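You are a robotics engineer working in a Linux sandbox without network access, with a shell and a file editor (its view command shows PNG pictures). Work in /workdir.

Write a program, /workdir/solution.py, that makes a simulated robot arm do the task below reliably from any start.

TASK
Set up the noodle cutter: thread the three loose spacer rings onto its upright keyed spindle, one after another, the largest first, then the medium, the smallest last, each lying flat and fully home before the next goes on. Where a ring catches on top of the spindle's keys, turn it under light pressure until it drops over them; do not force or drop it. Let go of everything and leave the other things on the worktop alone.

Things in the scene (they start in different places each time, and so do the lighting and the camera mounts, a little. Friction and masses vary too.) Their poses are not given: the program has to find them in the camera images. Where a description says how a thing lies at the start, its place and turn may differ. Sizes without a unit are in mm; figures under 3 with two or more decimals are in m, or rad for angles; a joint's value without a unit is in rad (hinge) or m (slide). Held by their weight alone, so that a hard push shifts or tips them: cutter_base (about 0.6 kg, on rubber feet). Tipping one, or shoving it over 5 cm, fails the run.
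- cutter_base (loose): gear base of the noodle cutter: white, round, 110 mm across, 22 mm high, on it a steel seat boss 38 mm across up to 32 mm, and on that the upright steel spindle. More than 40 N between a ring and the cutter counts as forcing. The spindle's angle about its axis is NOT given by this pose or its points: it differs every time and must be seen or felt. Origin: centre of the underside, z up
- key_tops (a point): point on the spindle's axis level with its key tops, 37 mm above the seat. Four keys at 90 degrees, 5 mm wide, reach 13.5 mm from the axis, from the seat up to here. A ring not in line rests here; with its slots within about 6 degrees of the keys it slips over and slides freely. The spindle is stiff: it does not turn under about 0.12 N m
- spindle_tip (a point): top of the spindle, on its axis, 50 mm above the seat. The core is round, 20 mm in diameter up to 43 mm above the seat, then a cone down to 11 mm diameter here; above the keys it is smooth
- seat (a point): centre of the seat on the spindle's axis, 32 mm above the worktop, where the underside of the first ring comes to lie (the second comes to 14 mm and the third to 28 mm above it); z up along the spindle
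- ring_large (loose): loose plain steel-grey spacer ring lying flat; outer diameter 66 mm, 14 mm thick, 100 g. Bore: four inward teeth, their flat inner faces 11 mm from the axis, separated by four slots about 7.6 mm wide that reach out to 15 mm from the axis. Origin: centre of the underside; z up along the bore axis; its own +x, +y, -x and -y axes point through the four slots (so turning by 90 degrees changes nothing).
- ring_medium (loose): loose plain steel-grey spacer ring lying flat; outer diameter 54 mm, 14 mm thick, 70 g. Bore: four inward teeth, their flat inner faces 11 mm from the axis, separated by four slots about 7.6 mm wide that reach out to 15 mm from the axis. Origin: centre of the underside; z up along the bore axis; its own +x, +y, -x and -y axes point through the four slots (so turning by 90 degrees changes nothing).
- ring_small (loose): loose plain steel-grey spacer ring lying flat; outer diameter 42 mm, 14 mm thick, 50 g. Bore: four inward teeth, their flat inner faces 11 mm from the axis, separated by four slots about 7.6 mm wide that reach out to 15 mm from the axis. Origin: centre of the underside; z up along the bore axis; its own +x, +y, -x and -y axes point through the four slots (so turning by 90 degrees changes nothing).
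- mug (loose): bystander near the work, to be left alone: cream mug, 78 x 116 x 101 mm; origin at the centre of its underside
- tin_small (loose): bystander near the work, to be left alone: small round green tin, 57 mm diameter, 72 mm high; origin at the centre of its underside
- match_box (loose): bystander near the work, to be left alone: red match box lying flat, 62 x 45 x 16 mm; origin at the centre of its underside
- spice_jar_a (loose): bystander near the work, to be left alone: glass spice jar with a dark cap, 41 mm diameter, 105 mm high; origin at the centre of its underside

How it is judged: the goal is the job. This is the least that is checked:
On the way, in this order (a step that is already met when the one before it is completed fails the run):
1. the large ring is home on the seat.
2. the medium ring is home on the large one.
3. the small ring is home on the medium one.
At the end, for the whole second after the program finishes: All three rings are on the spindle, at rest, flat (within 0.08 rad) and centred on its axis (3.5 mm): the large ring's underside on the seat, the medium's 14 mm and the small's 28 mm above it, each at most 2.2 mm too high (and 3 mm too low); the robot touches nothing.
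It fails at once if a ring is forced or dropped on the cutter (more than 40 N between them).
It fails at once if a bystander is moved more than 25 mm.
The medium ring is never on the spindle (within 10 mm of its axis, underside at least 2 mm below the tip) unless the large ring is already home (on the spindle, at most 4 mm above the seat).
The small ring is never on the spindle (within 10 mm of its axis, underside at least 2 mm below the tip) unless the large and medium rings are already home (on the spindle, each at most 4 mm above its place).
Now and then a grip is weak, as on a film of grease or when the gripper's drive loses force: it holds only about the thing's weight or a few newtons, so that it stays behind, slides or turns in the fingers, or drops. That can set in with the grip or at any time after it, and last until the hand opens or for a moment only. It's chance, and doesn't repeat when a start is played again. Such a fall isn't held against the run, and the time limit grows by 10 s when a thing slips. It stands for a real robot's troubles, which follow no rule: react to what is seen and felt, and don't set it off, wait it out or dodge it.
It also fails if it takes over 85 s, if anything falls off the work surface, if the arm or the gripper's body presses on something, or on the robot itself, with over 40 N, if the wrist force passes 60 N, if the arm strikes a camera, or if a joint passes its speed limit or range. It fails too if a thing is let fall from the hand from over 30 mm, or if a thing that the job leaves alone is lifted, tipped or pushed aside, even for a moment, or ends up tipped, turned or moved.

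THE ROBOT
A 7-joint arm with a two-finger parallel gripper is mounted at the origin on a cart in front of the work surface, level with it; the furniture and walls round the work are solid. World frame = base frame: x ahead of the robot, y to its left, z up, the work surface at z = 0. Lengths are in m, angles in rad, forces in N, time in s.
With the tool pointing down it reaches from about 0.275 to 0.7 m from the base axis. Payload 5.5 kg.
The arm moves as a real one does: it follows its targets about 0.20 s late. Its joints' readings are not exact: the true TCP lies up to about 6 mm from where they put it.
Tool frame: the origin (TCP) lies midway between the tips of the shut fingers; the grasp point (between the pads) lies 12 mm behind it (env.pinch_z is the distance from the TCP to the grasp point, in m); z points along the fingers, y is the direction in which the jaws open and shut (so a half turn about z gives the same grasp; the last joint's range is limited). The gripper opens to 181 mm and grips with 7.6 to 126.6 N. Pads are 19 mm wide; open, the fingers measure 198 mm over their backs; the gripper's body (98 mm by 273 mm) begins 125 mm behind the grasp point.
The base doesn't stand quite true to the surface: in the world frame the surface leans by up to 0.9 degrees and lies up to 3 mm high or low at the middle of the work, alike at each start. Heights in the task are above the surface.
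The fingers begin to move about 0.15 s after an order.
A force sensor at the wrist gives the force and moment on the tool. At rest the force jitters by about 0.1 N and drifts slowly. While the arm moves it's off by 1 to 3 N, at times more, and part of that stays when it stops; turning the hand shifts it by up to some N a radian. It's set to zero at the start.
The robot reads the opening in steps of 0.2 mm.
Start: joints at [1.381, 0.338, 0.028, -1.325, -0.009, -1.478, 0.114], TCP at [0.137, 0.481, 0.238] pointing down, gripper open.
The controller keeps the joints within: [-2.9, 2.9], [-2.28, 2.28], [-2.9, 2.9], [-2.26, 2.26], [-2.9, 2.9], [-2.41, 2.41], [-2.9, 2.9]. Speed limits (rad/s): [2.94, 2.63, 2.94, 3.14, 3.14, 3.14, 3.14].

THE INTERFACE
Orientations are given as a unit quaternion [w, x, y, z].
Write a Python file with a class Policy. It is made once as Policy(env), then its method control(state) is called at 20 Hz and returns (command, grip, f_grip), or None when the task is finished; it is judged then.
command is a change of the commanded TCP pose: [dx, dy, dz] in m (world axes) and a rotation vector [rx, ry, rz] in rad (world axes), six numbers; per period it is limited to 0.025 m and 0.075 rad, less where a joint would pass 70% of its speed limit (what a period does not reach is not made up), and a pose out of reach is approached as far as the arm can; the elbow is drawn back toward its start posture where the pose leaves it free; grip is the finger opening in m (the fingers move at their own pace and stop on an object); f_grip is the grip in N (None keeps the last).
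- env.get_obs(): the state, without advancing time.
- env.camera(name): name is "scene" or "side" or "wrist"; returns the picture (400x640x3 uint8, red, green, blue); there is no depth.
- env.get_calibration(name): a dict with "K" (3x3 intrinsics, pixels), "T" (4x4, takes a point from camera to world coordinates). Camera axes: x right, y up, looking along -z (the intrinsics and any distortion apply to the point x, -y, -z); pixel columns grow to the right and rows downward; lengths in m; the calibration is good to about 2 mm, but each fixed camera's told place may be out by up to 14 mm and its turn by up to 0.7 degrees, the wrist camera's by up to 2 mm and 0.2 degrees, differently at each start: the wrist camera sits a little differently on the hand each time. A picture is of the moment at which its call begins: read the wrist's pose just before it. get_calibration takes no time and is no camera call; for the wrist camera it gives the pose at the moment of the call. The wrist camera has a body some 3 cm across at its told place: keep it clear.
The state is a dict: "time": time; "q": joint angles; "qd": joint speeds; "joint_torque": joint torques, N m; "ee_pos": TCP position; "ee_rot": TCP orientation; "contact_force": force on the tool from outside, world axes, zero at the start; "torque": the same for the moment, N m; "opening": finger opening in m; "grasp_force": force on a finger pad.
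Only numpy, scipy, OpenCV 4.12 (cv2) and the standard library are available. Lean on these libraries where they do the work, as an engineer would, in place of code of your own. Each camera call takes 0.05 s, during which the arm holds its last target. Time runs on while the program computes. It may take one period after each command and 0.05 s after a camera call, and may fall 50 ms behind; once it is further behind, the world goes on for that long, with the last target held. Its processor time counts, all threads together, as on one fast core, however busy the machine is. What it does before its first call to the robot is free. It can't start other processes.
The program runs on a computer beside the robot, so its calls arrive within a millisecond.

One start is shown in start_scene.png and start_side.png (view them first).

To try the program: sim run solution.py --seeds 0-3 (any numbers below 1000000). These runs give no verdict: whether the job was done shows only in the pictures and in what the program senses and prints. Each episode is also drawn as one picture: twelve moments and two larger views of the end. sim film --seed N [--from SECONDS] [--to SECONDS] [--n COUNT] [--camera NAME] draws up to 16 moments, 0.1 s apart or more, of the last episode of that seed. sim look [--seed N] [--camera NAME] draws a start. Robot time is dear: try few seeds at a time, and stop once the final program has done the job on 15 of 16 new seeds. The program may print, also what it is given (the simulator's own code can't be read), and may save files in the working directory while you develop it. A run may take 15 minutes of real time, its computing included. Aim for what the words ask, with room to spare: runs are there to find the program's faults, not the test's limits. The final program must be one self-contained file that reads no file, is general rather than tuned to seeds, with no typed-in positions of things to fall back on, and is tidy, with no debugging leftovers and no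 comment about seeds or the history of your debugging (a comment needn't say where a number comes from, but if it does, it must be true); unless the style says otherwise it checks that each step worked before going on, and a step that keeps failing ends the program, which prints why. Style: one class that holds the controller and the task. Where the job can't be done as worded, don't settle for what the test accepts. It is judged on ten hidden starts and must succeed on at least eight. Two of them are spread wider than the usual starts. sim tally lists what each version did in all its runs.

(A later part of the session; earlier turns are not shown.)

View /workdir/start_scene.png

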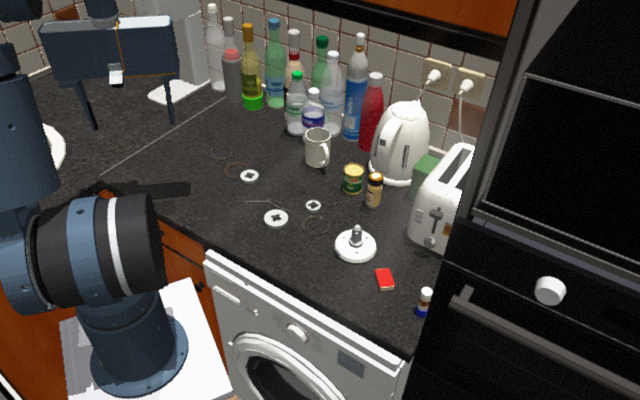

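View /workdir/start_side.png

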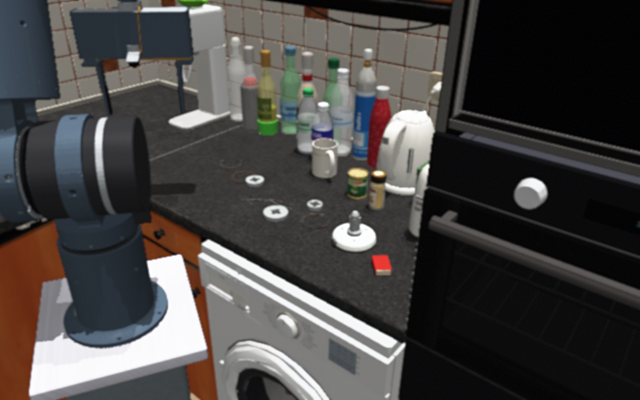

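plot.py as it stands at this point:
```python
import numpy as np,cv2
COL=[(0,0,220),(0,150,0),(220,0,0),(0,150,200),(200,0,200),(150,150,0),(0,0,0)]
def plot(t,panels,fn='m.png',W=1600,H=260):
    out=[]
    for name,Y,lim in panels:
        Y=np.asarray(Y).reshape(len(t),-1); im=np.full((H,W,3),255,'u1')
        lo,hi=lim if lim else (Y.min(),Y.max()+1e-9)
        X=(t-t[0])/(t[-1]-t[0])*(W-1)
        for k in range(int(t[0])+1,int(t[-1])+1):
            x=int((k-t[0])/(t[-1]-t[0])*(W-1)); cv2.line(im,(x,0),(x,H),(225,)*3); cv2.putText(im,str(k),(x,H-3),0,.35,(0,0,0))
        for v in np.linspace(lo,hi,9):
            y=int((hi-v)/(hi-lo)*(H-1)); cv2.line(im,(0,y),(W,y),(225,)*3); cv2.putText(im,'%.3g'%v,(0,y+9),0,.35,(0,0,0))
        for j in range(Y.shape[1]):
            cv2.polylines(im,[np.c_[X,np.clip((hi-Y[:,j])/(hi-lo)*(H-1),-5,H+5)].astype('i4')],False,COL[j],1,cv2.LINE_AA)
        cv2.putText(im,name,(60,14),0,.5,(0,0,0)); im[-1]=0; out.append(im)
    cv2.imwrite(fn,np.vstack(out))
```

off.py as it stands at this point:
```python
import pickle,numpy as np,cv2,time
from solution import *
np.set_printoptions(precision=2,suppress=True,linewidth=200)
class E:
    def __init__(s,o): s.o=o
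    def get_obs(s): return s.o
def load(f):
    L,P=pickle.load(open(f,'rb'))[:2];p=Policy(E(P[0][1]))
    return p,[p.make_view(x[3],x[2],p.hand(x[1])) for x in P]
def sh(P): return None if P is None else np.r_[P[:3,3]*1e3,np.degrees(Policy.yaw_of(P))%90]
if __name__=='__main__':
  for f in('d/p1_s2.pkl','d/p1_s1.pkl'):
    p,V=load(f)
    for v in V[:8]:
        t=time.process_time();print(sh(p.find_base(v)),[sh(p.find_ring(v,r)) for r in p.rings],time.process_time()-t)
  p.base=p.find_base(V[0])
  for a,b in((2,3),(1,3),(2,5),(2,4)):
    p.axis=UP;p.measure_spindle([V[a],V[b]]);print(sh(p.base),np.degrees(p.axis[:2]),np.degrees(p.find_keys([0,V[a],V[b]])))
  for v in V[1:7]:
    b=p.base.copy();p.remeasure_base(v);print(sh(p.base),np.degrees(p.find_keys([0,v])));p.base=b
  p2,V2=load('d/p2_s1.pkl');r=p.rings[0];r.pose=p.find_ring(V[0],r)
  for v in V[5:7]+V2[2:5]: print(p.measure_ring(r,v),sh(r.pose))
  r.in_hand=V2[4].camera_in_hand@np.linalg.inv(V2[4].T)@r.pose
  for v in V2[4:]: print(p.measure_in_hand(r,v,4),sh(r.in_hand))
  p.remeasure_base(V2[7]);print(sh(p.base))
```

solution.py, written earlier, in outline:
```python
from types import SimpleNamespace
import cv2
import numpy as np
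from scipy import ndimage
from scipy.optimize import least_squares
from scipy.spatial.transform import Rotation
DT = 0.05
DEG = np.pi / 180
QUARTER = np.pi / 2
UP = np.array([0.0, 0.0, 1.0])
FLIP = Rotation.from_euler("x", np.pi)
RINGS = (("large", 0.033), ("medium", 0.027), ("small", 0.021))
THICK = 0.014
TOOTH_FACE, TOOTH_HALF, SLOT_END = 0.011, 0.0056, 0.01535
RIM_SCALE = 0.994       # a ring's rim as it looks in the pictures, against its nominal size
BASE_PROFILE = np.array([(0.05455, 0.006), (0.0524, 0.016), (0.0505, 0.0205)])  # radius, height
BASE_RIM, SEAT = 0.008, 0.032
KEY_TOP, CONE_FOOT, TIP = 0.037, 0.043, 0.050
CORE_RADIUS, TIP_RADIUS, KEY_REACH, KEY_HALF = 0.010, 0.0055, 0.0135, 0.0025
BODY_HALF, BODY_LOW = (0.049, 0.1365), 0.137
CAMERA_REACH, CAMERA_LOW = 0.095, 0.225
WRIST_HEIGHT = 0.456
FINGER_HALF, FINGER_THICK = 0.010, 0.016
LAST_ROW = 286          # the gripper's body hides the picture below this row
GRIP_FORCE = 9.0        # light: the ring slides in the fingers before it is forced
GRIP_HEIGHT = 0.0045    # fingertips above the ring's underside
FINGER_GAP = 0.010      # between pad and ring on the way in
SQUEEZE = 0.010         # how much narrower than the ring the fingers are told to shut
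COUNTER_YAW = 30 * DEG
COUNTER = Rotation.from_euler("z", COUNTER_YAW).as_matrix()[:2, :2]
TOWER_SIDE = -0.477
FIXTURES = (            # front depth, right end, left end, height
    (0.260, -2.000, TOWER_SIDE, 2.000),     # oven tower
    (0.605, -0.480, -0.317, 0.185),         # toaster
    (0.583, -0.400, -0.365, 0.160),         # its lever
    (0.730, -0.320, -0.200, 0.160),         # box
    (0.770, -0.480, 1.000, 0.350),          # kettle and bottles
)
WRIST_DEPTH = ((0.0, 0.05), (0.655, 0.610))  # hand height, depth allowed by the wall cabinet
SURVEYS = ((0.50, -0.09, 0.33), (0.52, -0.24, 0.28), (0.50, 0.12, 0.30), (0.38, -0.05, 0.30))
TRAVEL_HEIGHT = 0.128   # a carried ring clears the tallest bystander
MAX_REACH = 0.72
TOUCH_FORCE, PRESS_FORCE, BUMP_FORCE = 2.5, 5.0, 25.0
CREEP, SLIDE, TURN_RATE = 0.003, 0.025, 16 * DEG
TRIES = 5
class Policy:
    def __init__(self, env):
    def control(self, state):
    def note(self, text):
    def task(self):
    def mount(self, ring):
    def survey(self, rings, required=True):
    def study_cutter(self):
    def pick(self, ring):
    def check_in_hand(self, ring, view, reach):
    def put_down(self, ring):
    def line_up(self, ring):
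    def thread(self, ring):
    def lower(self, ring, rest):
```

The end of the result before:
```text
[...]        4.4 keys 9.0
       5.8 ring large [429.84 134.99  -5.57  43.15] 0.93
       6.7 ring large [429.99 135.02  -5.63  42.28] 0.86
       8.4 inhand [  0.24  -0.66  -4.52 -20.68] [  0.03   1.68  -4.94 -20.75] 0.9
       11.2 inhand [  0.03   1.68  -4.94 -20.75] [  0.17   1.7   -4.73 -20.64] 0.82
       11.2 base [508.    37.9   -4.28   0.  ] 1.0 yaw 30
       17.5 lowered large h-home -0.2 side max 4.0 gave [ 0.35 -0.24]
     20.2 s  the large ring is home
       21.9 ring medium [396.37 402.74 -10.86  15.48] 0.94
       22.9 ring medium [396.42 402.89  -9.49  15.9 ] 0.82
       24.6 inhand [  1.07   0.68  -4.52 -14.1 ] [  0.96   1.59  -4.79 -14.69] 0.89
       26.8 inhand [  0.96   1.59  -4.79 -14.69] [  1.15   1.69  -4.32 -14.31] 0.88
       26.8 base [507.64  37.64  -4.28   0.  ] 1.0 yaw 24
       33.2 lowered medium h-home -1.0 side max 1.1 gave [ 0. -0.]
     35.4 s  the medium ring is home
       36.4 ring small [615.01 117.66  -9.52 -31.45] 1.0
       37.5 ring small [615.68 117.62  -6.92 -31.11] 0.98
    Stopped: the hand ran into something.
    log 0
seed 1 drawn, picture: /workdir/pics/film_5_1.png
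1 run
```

```bash
cd /workdir; cat > lg.py <<'E'
import pickle,sys,numpy as np,cv2
from plot import plot
from solution import *
np.set_printoptions(precision=1,suppress=True,linewidth=220)
k=sys.argv[1];a,b=map(float,sys.argv[2:4]);L,P,ev=pickle.load(open(f'runs/{k}.pkl','rb'))
L=[l for l in L if a<=l[0]['time']<=b]
t=np.array([l[0]['time'] for l in L]);g=lambda k:np.array([l[0][k] for l in L]);G=np.array([l[1] for l in L])
mode=sys.argv[4] if len(sys.argv)>4 else 'p'
if mode=='t':
    for l in L: s=l[0];print('%.2f'%s['time'],l[3],s['ee_pos']*1e3,(s['ee_pos']-l[1][:3,3])*1e3,'yaw %.1f'%np.degrees(Policy.yaw_of(l[1])),s['contact_force'],'tz %.3f op %.1f gf %.1f h %.1f'%(s['torque'][2],s['opening']*1e3,s['grasp_force'],l[4]*1e3))
elif mode=='s':
    last=None
    for l in L:
        if l[3]!=last: print('%.2f'%l[0]['time'],l[3]);last=l[3]
else:
    plot(t,[('err',(g('ee_pos')-G[:,:3,3])*1e3,(-4,4)),('F',g('contact_force'),(-8,24)),('tz',g('torque')[:,2],(-.2,.2)),('h',np.nan_to_num([l[4]*1e3 for l in L]),(-4,60)),('yaw',[np.degrees(Policy.yaw_of(x)) for x in G],None)])
E
python3 lg.py 0 37.3 41 t | head -45; python3 lg.py 0 0 41 s; python3 lg.py 0 10 36; sim film --seed 1 --from 37 --to 39.5 --n 4 --camera side
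```

View /workdir/m.png

View /workdir/pics/film_5_1.png

```text
37.30 mount/pick/settle [615.4 121.4  19.4] [0.3 3.8 2.5] yaw -6.0 [-2.3  0.7 -0.7] tz -0.003 op 61.9 gf 0.0 h nan
37.35 mount/pick/settle [615.6 120.9  18.9] [0.6 3.3 1.9] yaw -6.0 [-2.2  0.5 -0.2] tz -0.011 op 61.9 gf 0.0 h nan
37.40 mount/pick/settle [615.7 120.5  18.4] [0.7 2.9 1.4] yaw -6.0 [-2.   1.   0.3] tz -0.011 op 61.9 gf 0.0 h nan
37.45 mount/pick/move [615.6 120.1  18. ] [0.5 2.5 1.8] yaw -6.0 [-2.1  0.3  0.5] tz -0.011 op 61.9 gf 0.0 h nan
37.55 mount/pick/move [615.1 119.1  17.2] [-0.   1.4  3. ] yaw -6.0 [-2.3  0.7  0.2] tz -0.018 op 61.9 gf 0.0 h nan
37.60 mount/pick/move [615.  118.2  16.8] [-0.3  0.6  5.8] yaw -6.0 [-2.2  0.9  0.4] tz -0.008 op 61.9 gf 0.0 h nan
37.65 mount/pick/move [615.1 117.3  16.5] [-0.3 -0.4  9.2] yaw -6.0 [-2.   0.4  0.1] tz 0.007 op 61.9 gf 0.0 h nan
37.70 mount/pick/move [615.5 116.6  16. ] [ 0.  -1.  12.5] yaw -6.0 [-2.7  0.1  0.6] tz -0.011 op 61.9 gf 0.0 h nan
37.75 mount/pick/move [616.1 116.6  15.2] [ 0.5 -1.1 14.8] yaw -6.0 [-2.   0.2  0.1] tz -0.009 op 61.9 gf 0.0 h nan
37.80 mount/pick/move [616.5 116.9  13.3] [ 0.9 -0.7 15. ] yaw -6.0 [-2.3  0.5  1.2] tz -0.023 op 61.9 gf 0.0 h nan
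37.85 mount/pick/move [616.6 117.2  10.5] [ 0.9 -0.4 12.9] yaw -6.0 [-2.6 -0.2  0.8] tz -0.007 op 61.9 gf 0.0 h nan
37.90 mount/pick/settle [616.3 117.4   7. ] [ 0.6 -0.3  9.4] yaw -6.0 [-2.3  0.3  0.7] tz -0.017 op 61.9 gf 0.0 h nan
37.95 mount/pick/settle [615.7 117.3   3.4] [ 0.  -0.3  5.8] yaw -6.0 [-3.6  0.6  0.2] tz -0.019 op 61.9 gf 0.0 h nan
38.00 mount/pick/settle [615.1 117.1   0.4] [-0.6 -0.5  2.8] yaw -6.0 [-2.8  0.4 -0.8] tz -0.015 op 61.9 gf 0.0 h nan
38.05 mount/pick/settle [614.8 117.   -1.6] [-0.9 -0.6  0.8] yaw -6.0 [-2.7  0.5 -0.6] tz -0.007 op 61.9 gf 0.0 h nan
38.10 mount/pick/settle [614.8 117.   -2.7] [-0.9 -0.7 -0.3] yaw -6.0 [-2.7  0.3 -0.4] tz -0.014 op 61.9 gf 0.0 h nan
38.15 mount/pick/close_on [615.  117.   -3.1] [-0.7 -0.6  0. ] yaw -6.0 [-2.4  0.5  0.3] tz -0.015 op 61.9 gf 0.0 h nan
38.20 mount/pick/close_on [615.2 117.1  -3.3] [-0.5 -0.5 -0.2] yaw -6.0 [-1.9  0.4 -0. ] tz 0.006 op 61.9 gf 0.0 h nan
38.25 mount/pick/close_on [615.2 117.1  -3.4] [-0.4 -0.5 -0.3] yaw -6.0 [-3.7  0.8  8. ] tz -0.075 op 61.9 gf 3.8 h nan
38.30 mount/pick/close_on [615.3 117.1  -3.5] [-0.4 -0.5 -0.4] yaw -6.0 [-5.9  1.8 18.1] tz -0.135 op 61.9 gf 9.0 h nan
38.35 mount/pick/close_on [615.3 115.5  -3.5] [-0.4 -2.1 -0.5] yaw -6.0 [ -6.  -12.6  14.4] tz -0.185 op 57.4 gf 6.6 h nan
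38.40 mount/pick/close_on [615.4 114.   -3.6] [-0.3 -3.6 -0.5] yaw -6.0 [ -4.9 -14.8  15.5] tz -0.088 op 48.6 gf 7.6 h nan
38.45 mount/pick/close_on [615.4 113.1  -3.7] [-0.3 -4.6 -0.6] yaw -6.0 [-6.2 -8.1 20.4] tz -0.110 op 41.8 gf 14.0 h nan
38.50 mount/pick/rise/move [615.4 113.1  -3.7] [-0.3 -4.5 -2.5] yaw -6.0 [ -6.4 -10.5  26.8] tz -0.100 op 41.8 gf 15.8 h -35.3
38.55 mount/pick/rise/move [615.5 113.1  -3.7] [-0.2 -4.5 -7.9] yaw -6.0 [-11.1 -10.4  34. ] tz -0.135 op 41.8 gf 18.4 h -35.3
38.60 mount/pick/rise/move [615.5 113.1  -3.7] [ -0.2  -4.5 -16.6] yaw -6.0 [-15.7 -11.3  41.1] tz -0.145 op 41.8 gf 21.5 h -35.3
38.65 mount/pick/rise/move [615.5 113.1  -3.7] [ -0.2  -4.5 -28. ] yaw -6.0 [-17.1 -11.4  43.4] tz -0.136 op 41.8 gf 22.6 h -35.3
38.70 mount/pick/rise/move/back_off [615.3 113.5  -3.5] [ 3.5 -2.9  2. ] yaw -6.0 [-1.3  1.1 -0.8] tz -0.022 op 41.6 gf 9.1 h -35.0
38.75 mount/pick/rise/move/back_off [613.3 114.3  -2.1] [ 1.4 -2.2  3.4] yaw -6.0 [-1.8  0.3 -0.7] tz -0.007 op 41.6 gf 9.0 h -33.6
38.80 mount/pick/rise/move/back_off [611.2 115.1   0.5] [-0.6 -1.3  5.9] yaw -6.0 [-4.2 -0.3  1. ] tz -0.002 op 41.6 gf 9.0 h -31.1
38.85 mount/pick/rise/move/back_off [612.4 116.    2.5] [ 0.6 -0.5  7.9] yaw -6.0 [-2.9 -0.4  0.5] tz -0.002 op 41.6 gf 9.0 h -29.1
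38.90 mount/pick/rise/move/back_off [614.4 116.6   2.3] [2.6 0.2 7.7] yaw -6.0 [-2.   0.5 -0.5] tz -0.003 op 41.6 gf 9.0 h -29.3
38.95 mount/pick/rise/move/back_off [614.9 116.9   0.6] [3.1 0.4 6.1] yaw -6.0 [-2.3  0.9 -0.4] tz -0.015 op 41.6 gf 9.0 h -30.9
39.00 mount/pick/rise/move/back_off [613.9 116.8  -1.1] [2.1 0.3 4.4] yaw -6.0 [-3.3  0.6 -0.5] tz -0.033 op 41.6 gf 9.0 h -32.6
39.05 mount/pick/rise/move/back_off [613.  116.6  -2.3] [1.2 0.1 3.1] yaw -6.0 [-3.1  0.6 -1.5] tz -0.009 op 41.6 gf 9.0 h -33.9
39.10 mount/pick/rise/move/back_off [612.8 116.6  -3. ] [1.  0.1 2.5] yaw -6.0 [-2.6  0.7 -0.1] tz -0.007 op 41.6 gf 9.0 h -34.5
39.15 mount/pick/rise/move/back_off [612.9 116.6  -3.3] [1.1 0.2 2.1] yaw -6.0 [-2.5  0.3 -0.2] tz -0.013 op 41.6 gf 9.0 h -34.9
39.20  [613.  116.7  -3.5] [1.2 0.2 2. ] yaw -6.0 [-4.1  1.  10.8] tz -0.028 op 41.6 gf 14.7 h -35.0
0.00 survey/travel/move
1.60 survey/settle
1.80 study_cutter/travel/move
3.10 study_cutter/settle
3.45 study_cutter/travel/move
4.00 study_cutter/settle
4.40 mount/pick/travel/rise/move
4.70 mount/pick/travel/move
5.40 mount/pick/settle
5.80 mount/pick/move
6.40 mount/pick/settle
6.70 mount/pick/move
7.20 mount/pick/settle
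7.45 mount/pick/close_on
7.80 mount/pick/rise/move
8.40 mount/line_up/travel/move
9.30 mount/line_up/move
9.55 mount/line_up/settle
11.25 mount/line_up/move
11.45 mount/line_up/settle
13.45 mount/thread/tare
13.60 mount/thread/lower/lower
17.50 mount/let_go_and_check/open_round
17.75 mount/let_go_and_check/move
18.00 mount/let_go_and_check/settle
18.90 mount/let_go_and_check/gauge/close_on
19.40 mount/let_go_and_check/gauge/open_round
19.70 mount/let_go_and_check/rise/move
20.20 mount/pick/travel/move
21.50 mount/pick/settle
21.95 mount/pick/move
22.60 mount/pick/settle
22.90 mount/pick/move
23.40 mount/pick/settle
23.65 mount/pick/close_on
24.00 mount/pick/rise/move
24.65 mount/line_up/travel/move
26.20 mount/line_up/move
26.45 mount/line_up/settle
26.80 mount/line_up/move
27.00 mount/line_up/settle
29.00 mount/thread/tare
29.15 mount/thread/lower/lower
33.25 mount/let_go_and_check/open_round
33.50 mount/let_go_and_check/move
33.80 mount/let_go_and_check/settle
34.15 mount/let_go_and_check/gauge/close_on
34.65 mount/let_go_and_check/gauge/open_round
34.95 mount/let_go_and_check/rise/move
35.40 mount/pick/travel/move
36.05 mount/pick/settle
36.40 mount/pick/move
37.05 mount/pick/settle
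37.45 mount/pick/move
37.90 mount/pick/settle
38.15 mount/pick/close_on
38.50 mount/pick/rise/move
38.70 mount/pick/rise/move/back_off
39.20 
picture: /workdir/pics/part_0_1.png
```

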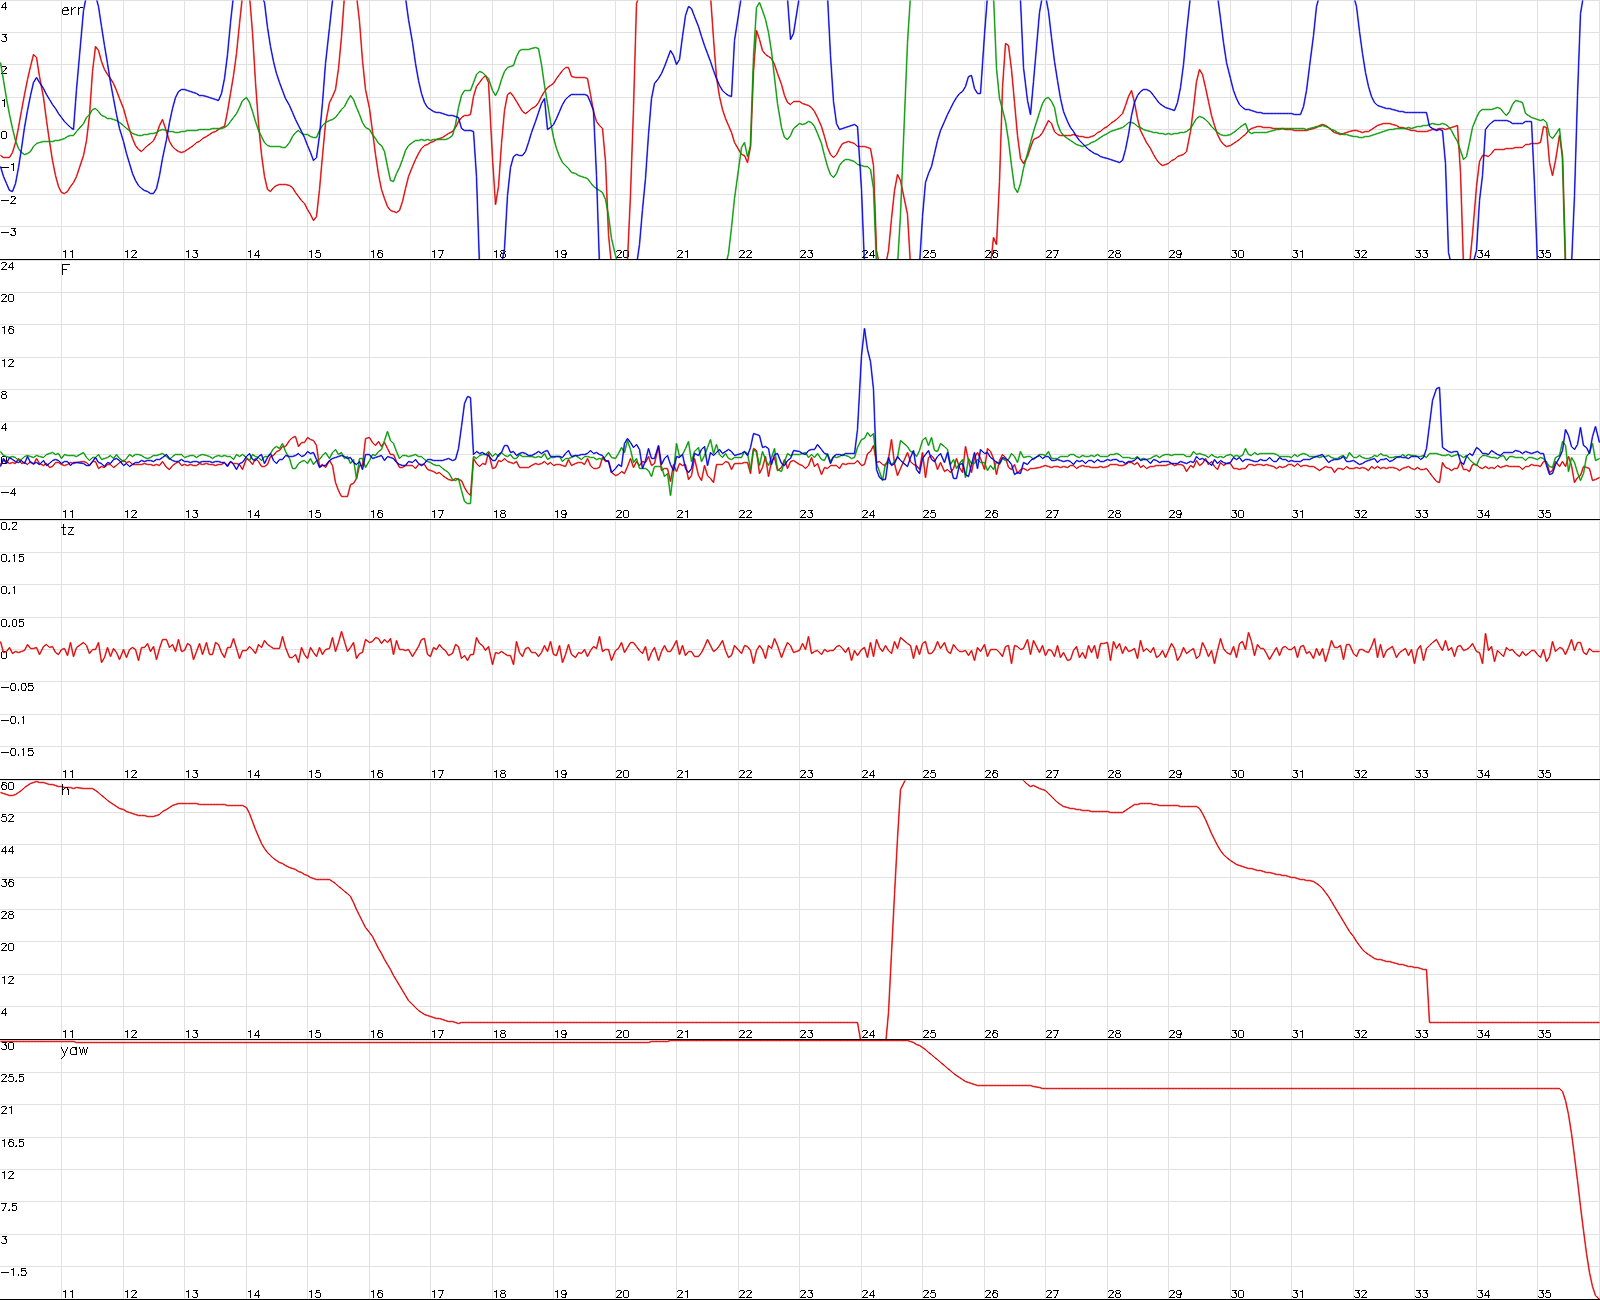

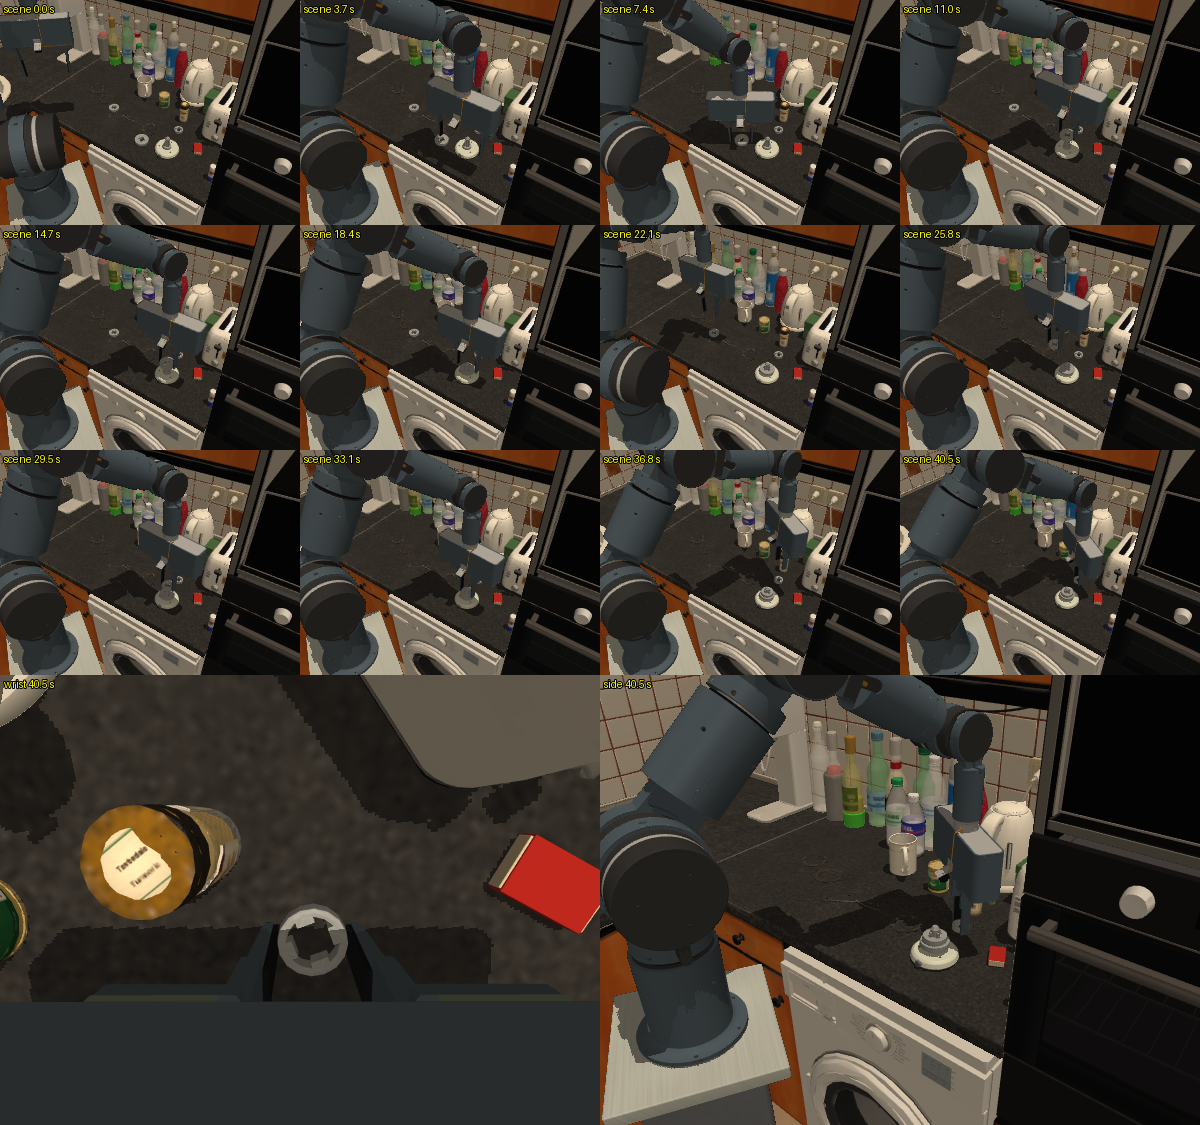

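```bash
cd /workdir; cat > jt.py <<'E'
import pickle,sys,numpy as np
from plot import plot
from scipy.spatial.transform import Rotation as R
OFF=np.array([[0,0,.161],[0,.05,.161],[0,.05,.215],[0,-.044,.215],[0,-.044,.176],[0,-.032,.176],[0,-.032,.228]])
def jac(q):
    r=R.identity();P=np.zeros(3);A=[];O=[]
    for j,ax in enumerate('zyzyzyz'):
        sg=(1,-1,-1)[j//2] if j%2 else 1
        P=P+r.apply(OFF[j]);A.append(r.apply([0,sg,0] if j%2 else [0,0,1]));O.append(P);r=r*R.from_euler(ax,q[j]*sg)
    P=P+r.apply([0,0,.228]);A=np.array(A)
    return np.r_[np.cross(A,P-np.array(O)).T,A.T]
if __name__=='__main__':
    k=sys.argv[1];a,b=map(float,sys.argv[2:4]);L,P,ev=pickle.load(open(f'runs/{k}.pkl','rb'))
    L=[l for l in L if a<=l[0]['time']<=b]
    t=np.array([l[0]['time'] for l in L]);g=lambda k:np.array([l[0][k] for l in L]);C=np.array([l[2] for l in L]);G=np.array([l[1] for l in L])
    er=(R.from_matrix(C[:,:3,:3])*(R.from_quat(g('ee_rot'),scalar_first=True)*R.from_euler('x',np.pi)).inv()).as_rotvec()
    e=np.c_[C[:,:3,3]-g('ee_pos'),er];dq=np.array([np.linalg.pinv(jac(q))@x for q,x in zip(g('q'),e)])
    print(jac(g('q')[0]).round(2))
    tq=g('joint_torque')
    plot(t,[('err',(g('ee_pos')-G[:,:3,3])*1e3,(-4,4)),('trim',(C-G)[:,:3,3]*1e3,(-4,4)),('dq',dq*1e3,(-16,16)),('qd',g('qd'),(-.06,.06)),('tau',tq-np.median(tq,0),(-16,16))])
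E
python3 jt.py 0 9.5 17.5
```

View /workdir/m.png

```text
[[-0.04 -0.2   0.03  0.59 -0.07  0.45 -0.  ]
 [ 0.51 -0.06  0.57  0.11  0.41  0.05 -0.  ]
 [ 0.   -0.5  -0.09  0.32 -0.06  0.    0.  ]
 [ 0.   -0.27  0.45  0.15  0.91  0.12  0.01]
 [ 0.    0.96  0.13 -0.99  0.11 -0.99 -0.  ]
 [ 1.    0.    0.89  0.07 -0.4   0.   -1.  ]]
```

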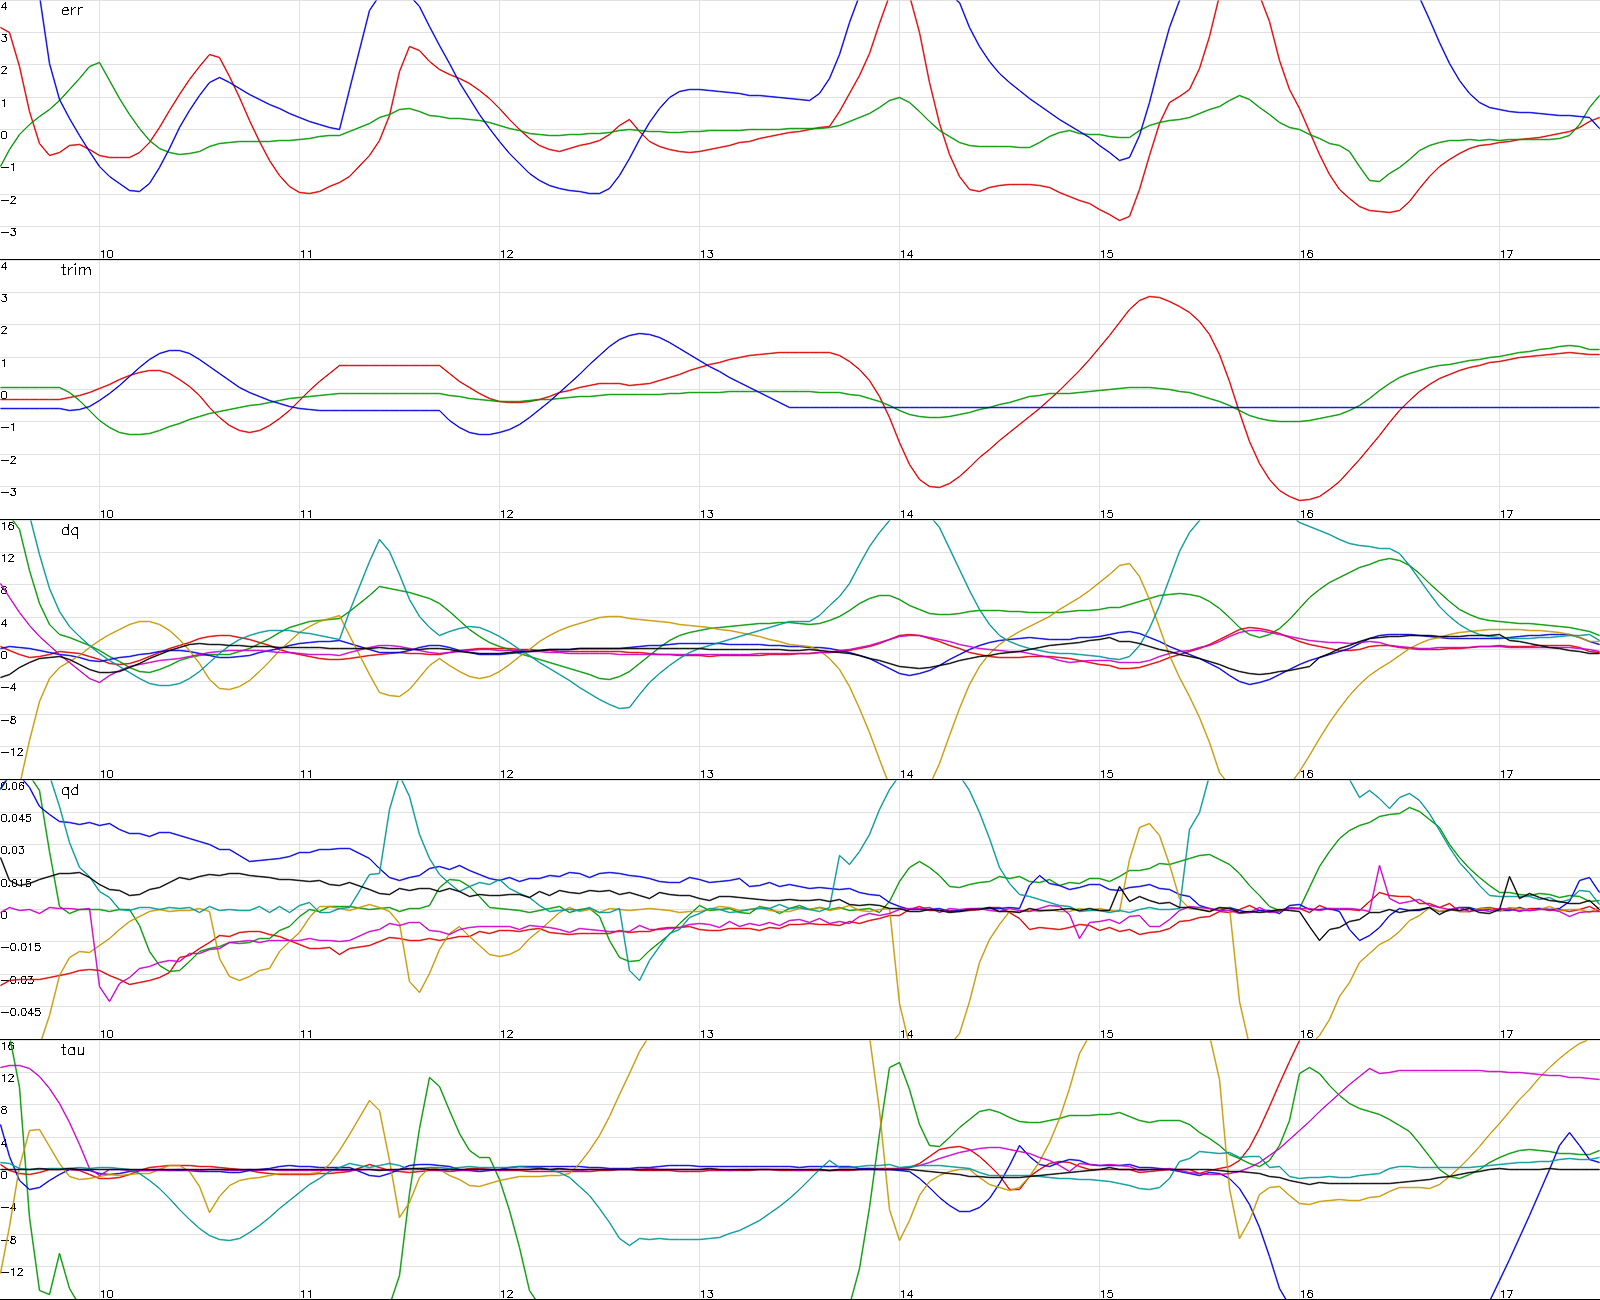

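```bash
cd /workdir; cat > o5.py <<'E'
from off import *
Z=[]
for f in('runs/0.pkl','d/p1_s2.pkl'):
  L,P=pickle.load(open(f,'rb'))[:2];p,V=load(f)
  for x,v in list(zip(P,V))[:(14 if f[0]=='r' else 5)]:
    w=x[1]['opening']/2
    v=SimpleNamespace(**{**vars(v),'T':v.camera_in_hand})
    a=np.linspace(-.007,.007,15);b=np.linspace(.001,.004,5)
    o=np.concatenate([np.r_[p.outline(a+1j*s*w,1j*s+0*a,0*a),p.outline(.0095+1j*s*(w+b),-1+0j*b,0*b,0)] for s in(1,-1)])
    Q,q=p.fit([v],[o],np.eye(4),(.002,.002,.002,0,0,0),4);print(f,round(w*2e3,1),sh(Q),round(q,2))
    if len(Z)<4 and w>.08 or (f[0]=='d' and len(Z)<8 and 0):
      for s in(1,-1):
        X,Y=(p.project(v,np.array([0,s*w,0]))-30).astype(int);k=8
        im=cv2.warpAffine((255*(v.rgb[...,::-1]/255)**.7).astype('u1'),np.float32([[k,0,-k*X],[0,k,-k*Y]]),(480,480),flags=cv2.INTER_CUBIC)
        for u in (p.project(v,p.at(Q,o[:,:3]))-[X,Y])*k: cv2.circle(im,(int(round(u[0])),int(round(u[1]))),1,(0,0,255),-1)
        Z.append(im)
cv2.imwrite('m.png',np.hstack(Z))
E
python3 o5.py
```

View /workdir/m.png

```text
runs/0.pkl 180.8 [-0.93  1.61  0.59  0.  ] 0.98
runs/0.pkl 180.8 [-1.1   1.58  0.72  0.  ] 0.98
runs/0.pkl 180.8 [-1.08  1.6   0.77  0.  ] 0.98
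runs/0.pkl 85.9 [-0.93  1.54  0.74  0.  ] 0.9
runs/0.pkl 85.9 [-0.99  1.61  0.08  0.  ] 0.92
runs/0.pkl 66.7 [-0.65  1.45  1.69  0.  ] 0.72
runs/0.pkl 66.7 [-0.39  1.51  1.92  0.  ] 0.9
runs/0.pkl 74.0 [-1.01  1.61  0.3   0.  ] 0.92
runs/0.pkl 74.0 [-1.08  1.59  0.05  0.  ] 0.92
runs/0.pkl 53.0 [0.53 1.5  5.82 0.  ] 0.82
runs/0.pkl 53.0 [0.76 1.52 5.48 0.  ] 0.85
runs/0.pkl 61.9 [-1.07  1.69  0.24  0.  ] 0.85
runs/0.pkl 61.9 [-0.23  1.59 -0.02  0.  ] 0.88
d/p1_s2.pkl 180.1 [-1.47 -0.26  0.06  0.  ] 0.98
d/p1_s2.pkl 180.1 [-1.47 -0.27  0.1   0.  ] 0.98
d/p1_s2.pkl 180.1 [-1.4  -0.39  0.32  0.  ] 0.95
d/p1_s2.pkl 180.1 [-1.41 -0.29  0.1   0.  ] 0.98
d/p1_s2.pkl 180.1 [-1.67 -0.26 -0.1   0.  ] 1.0
```

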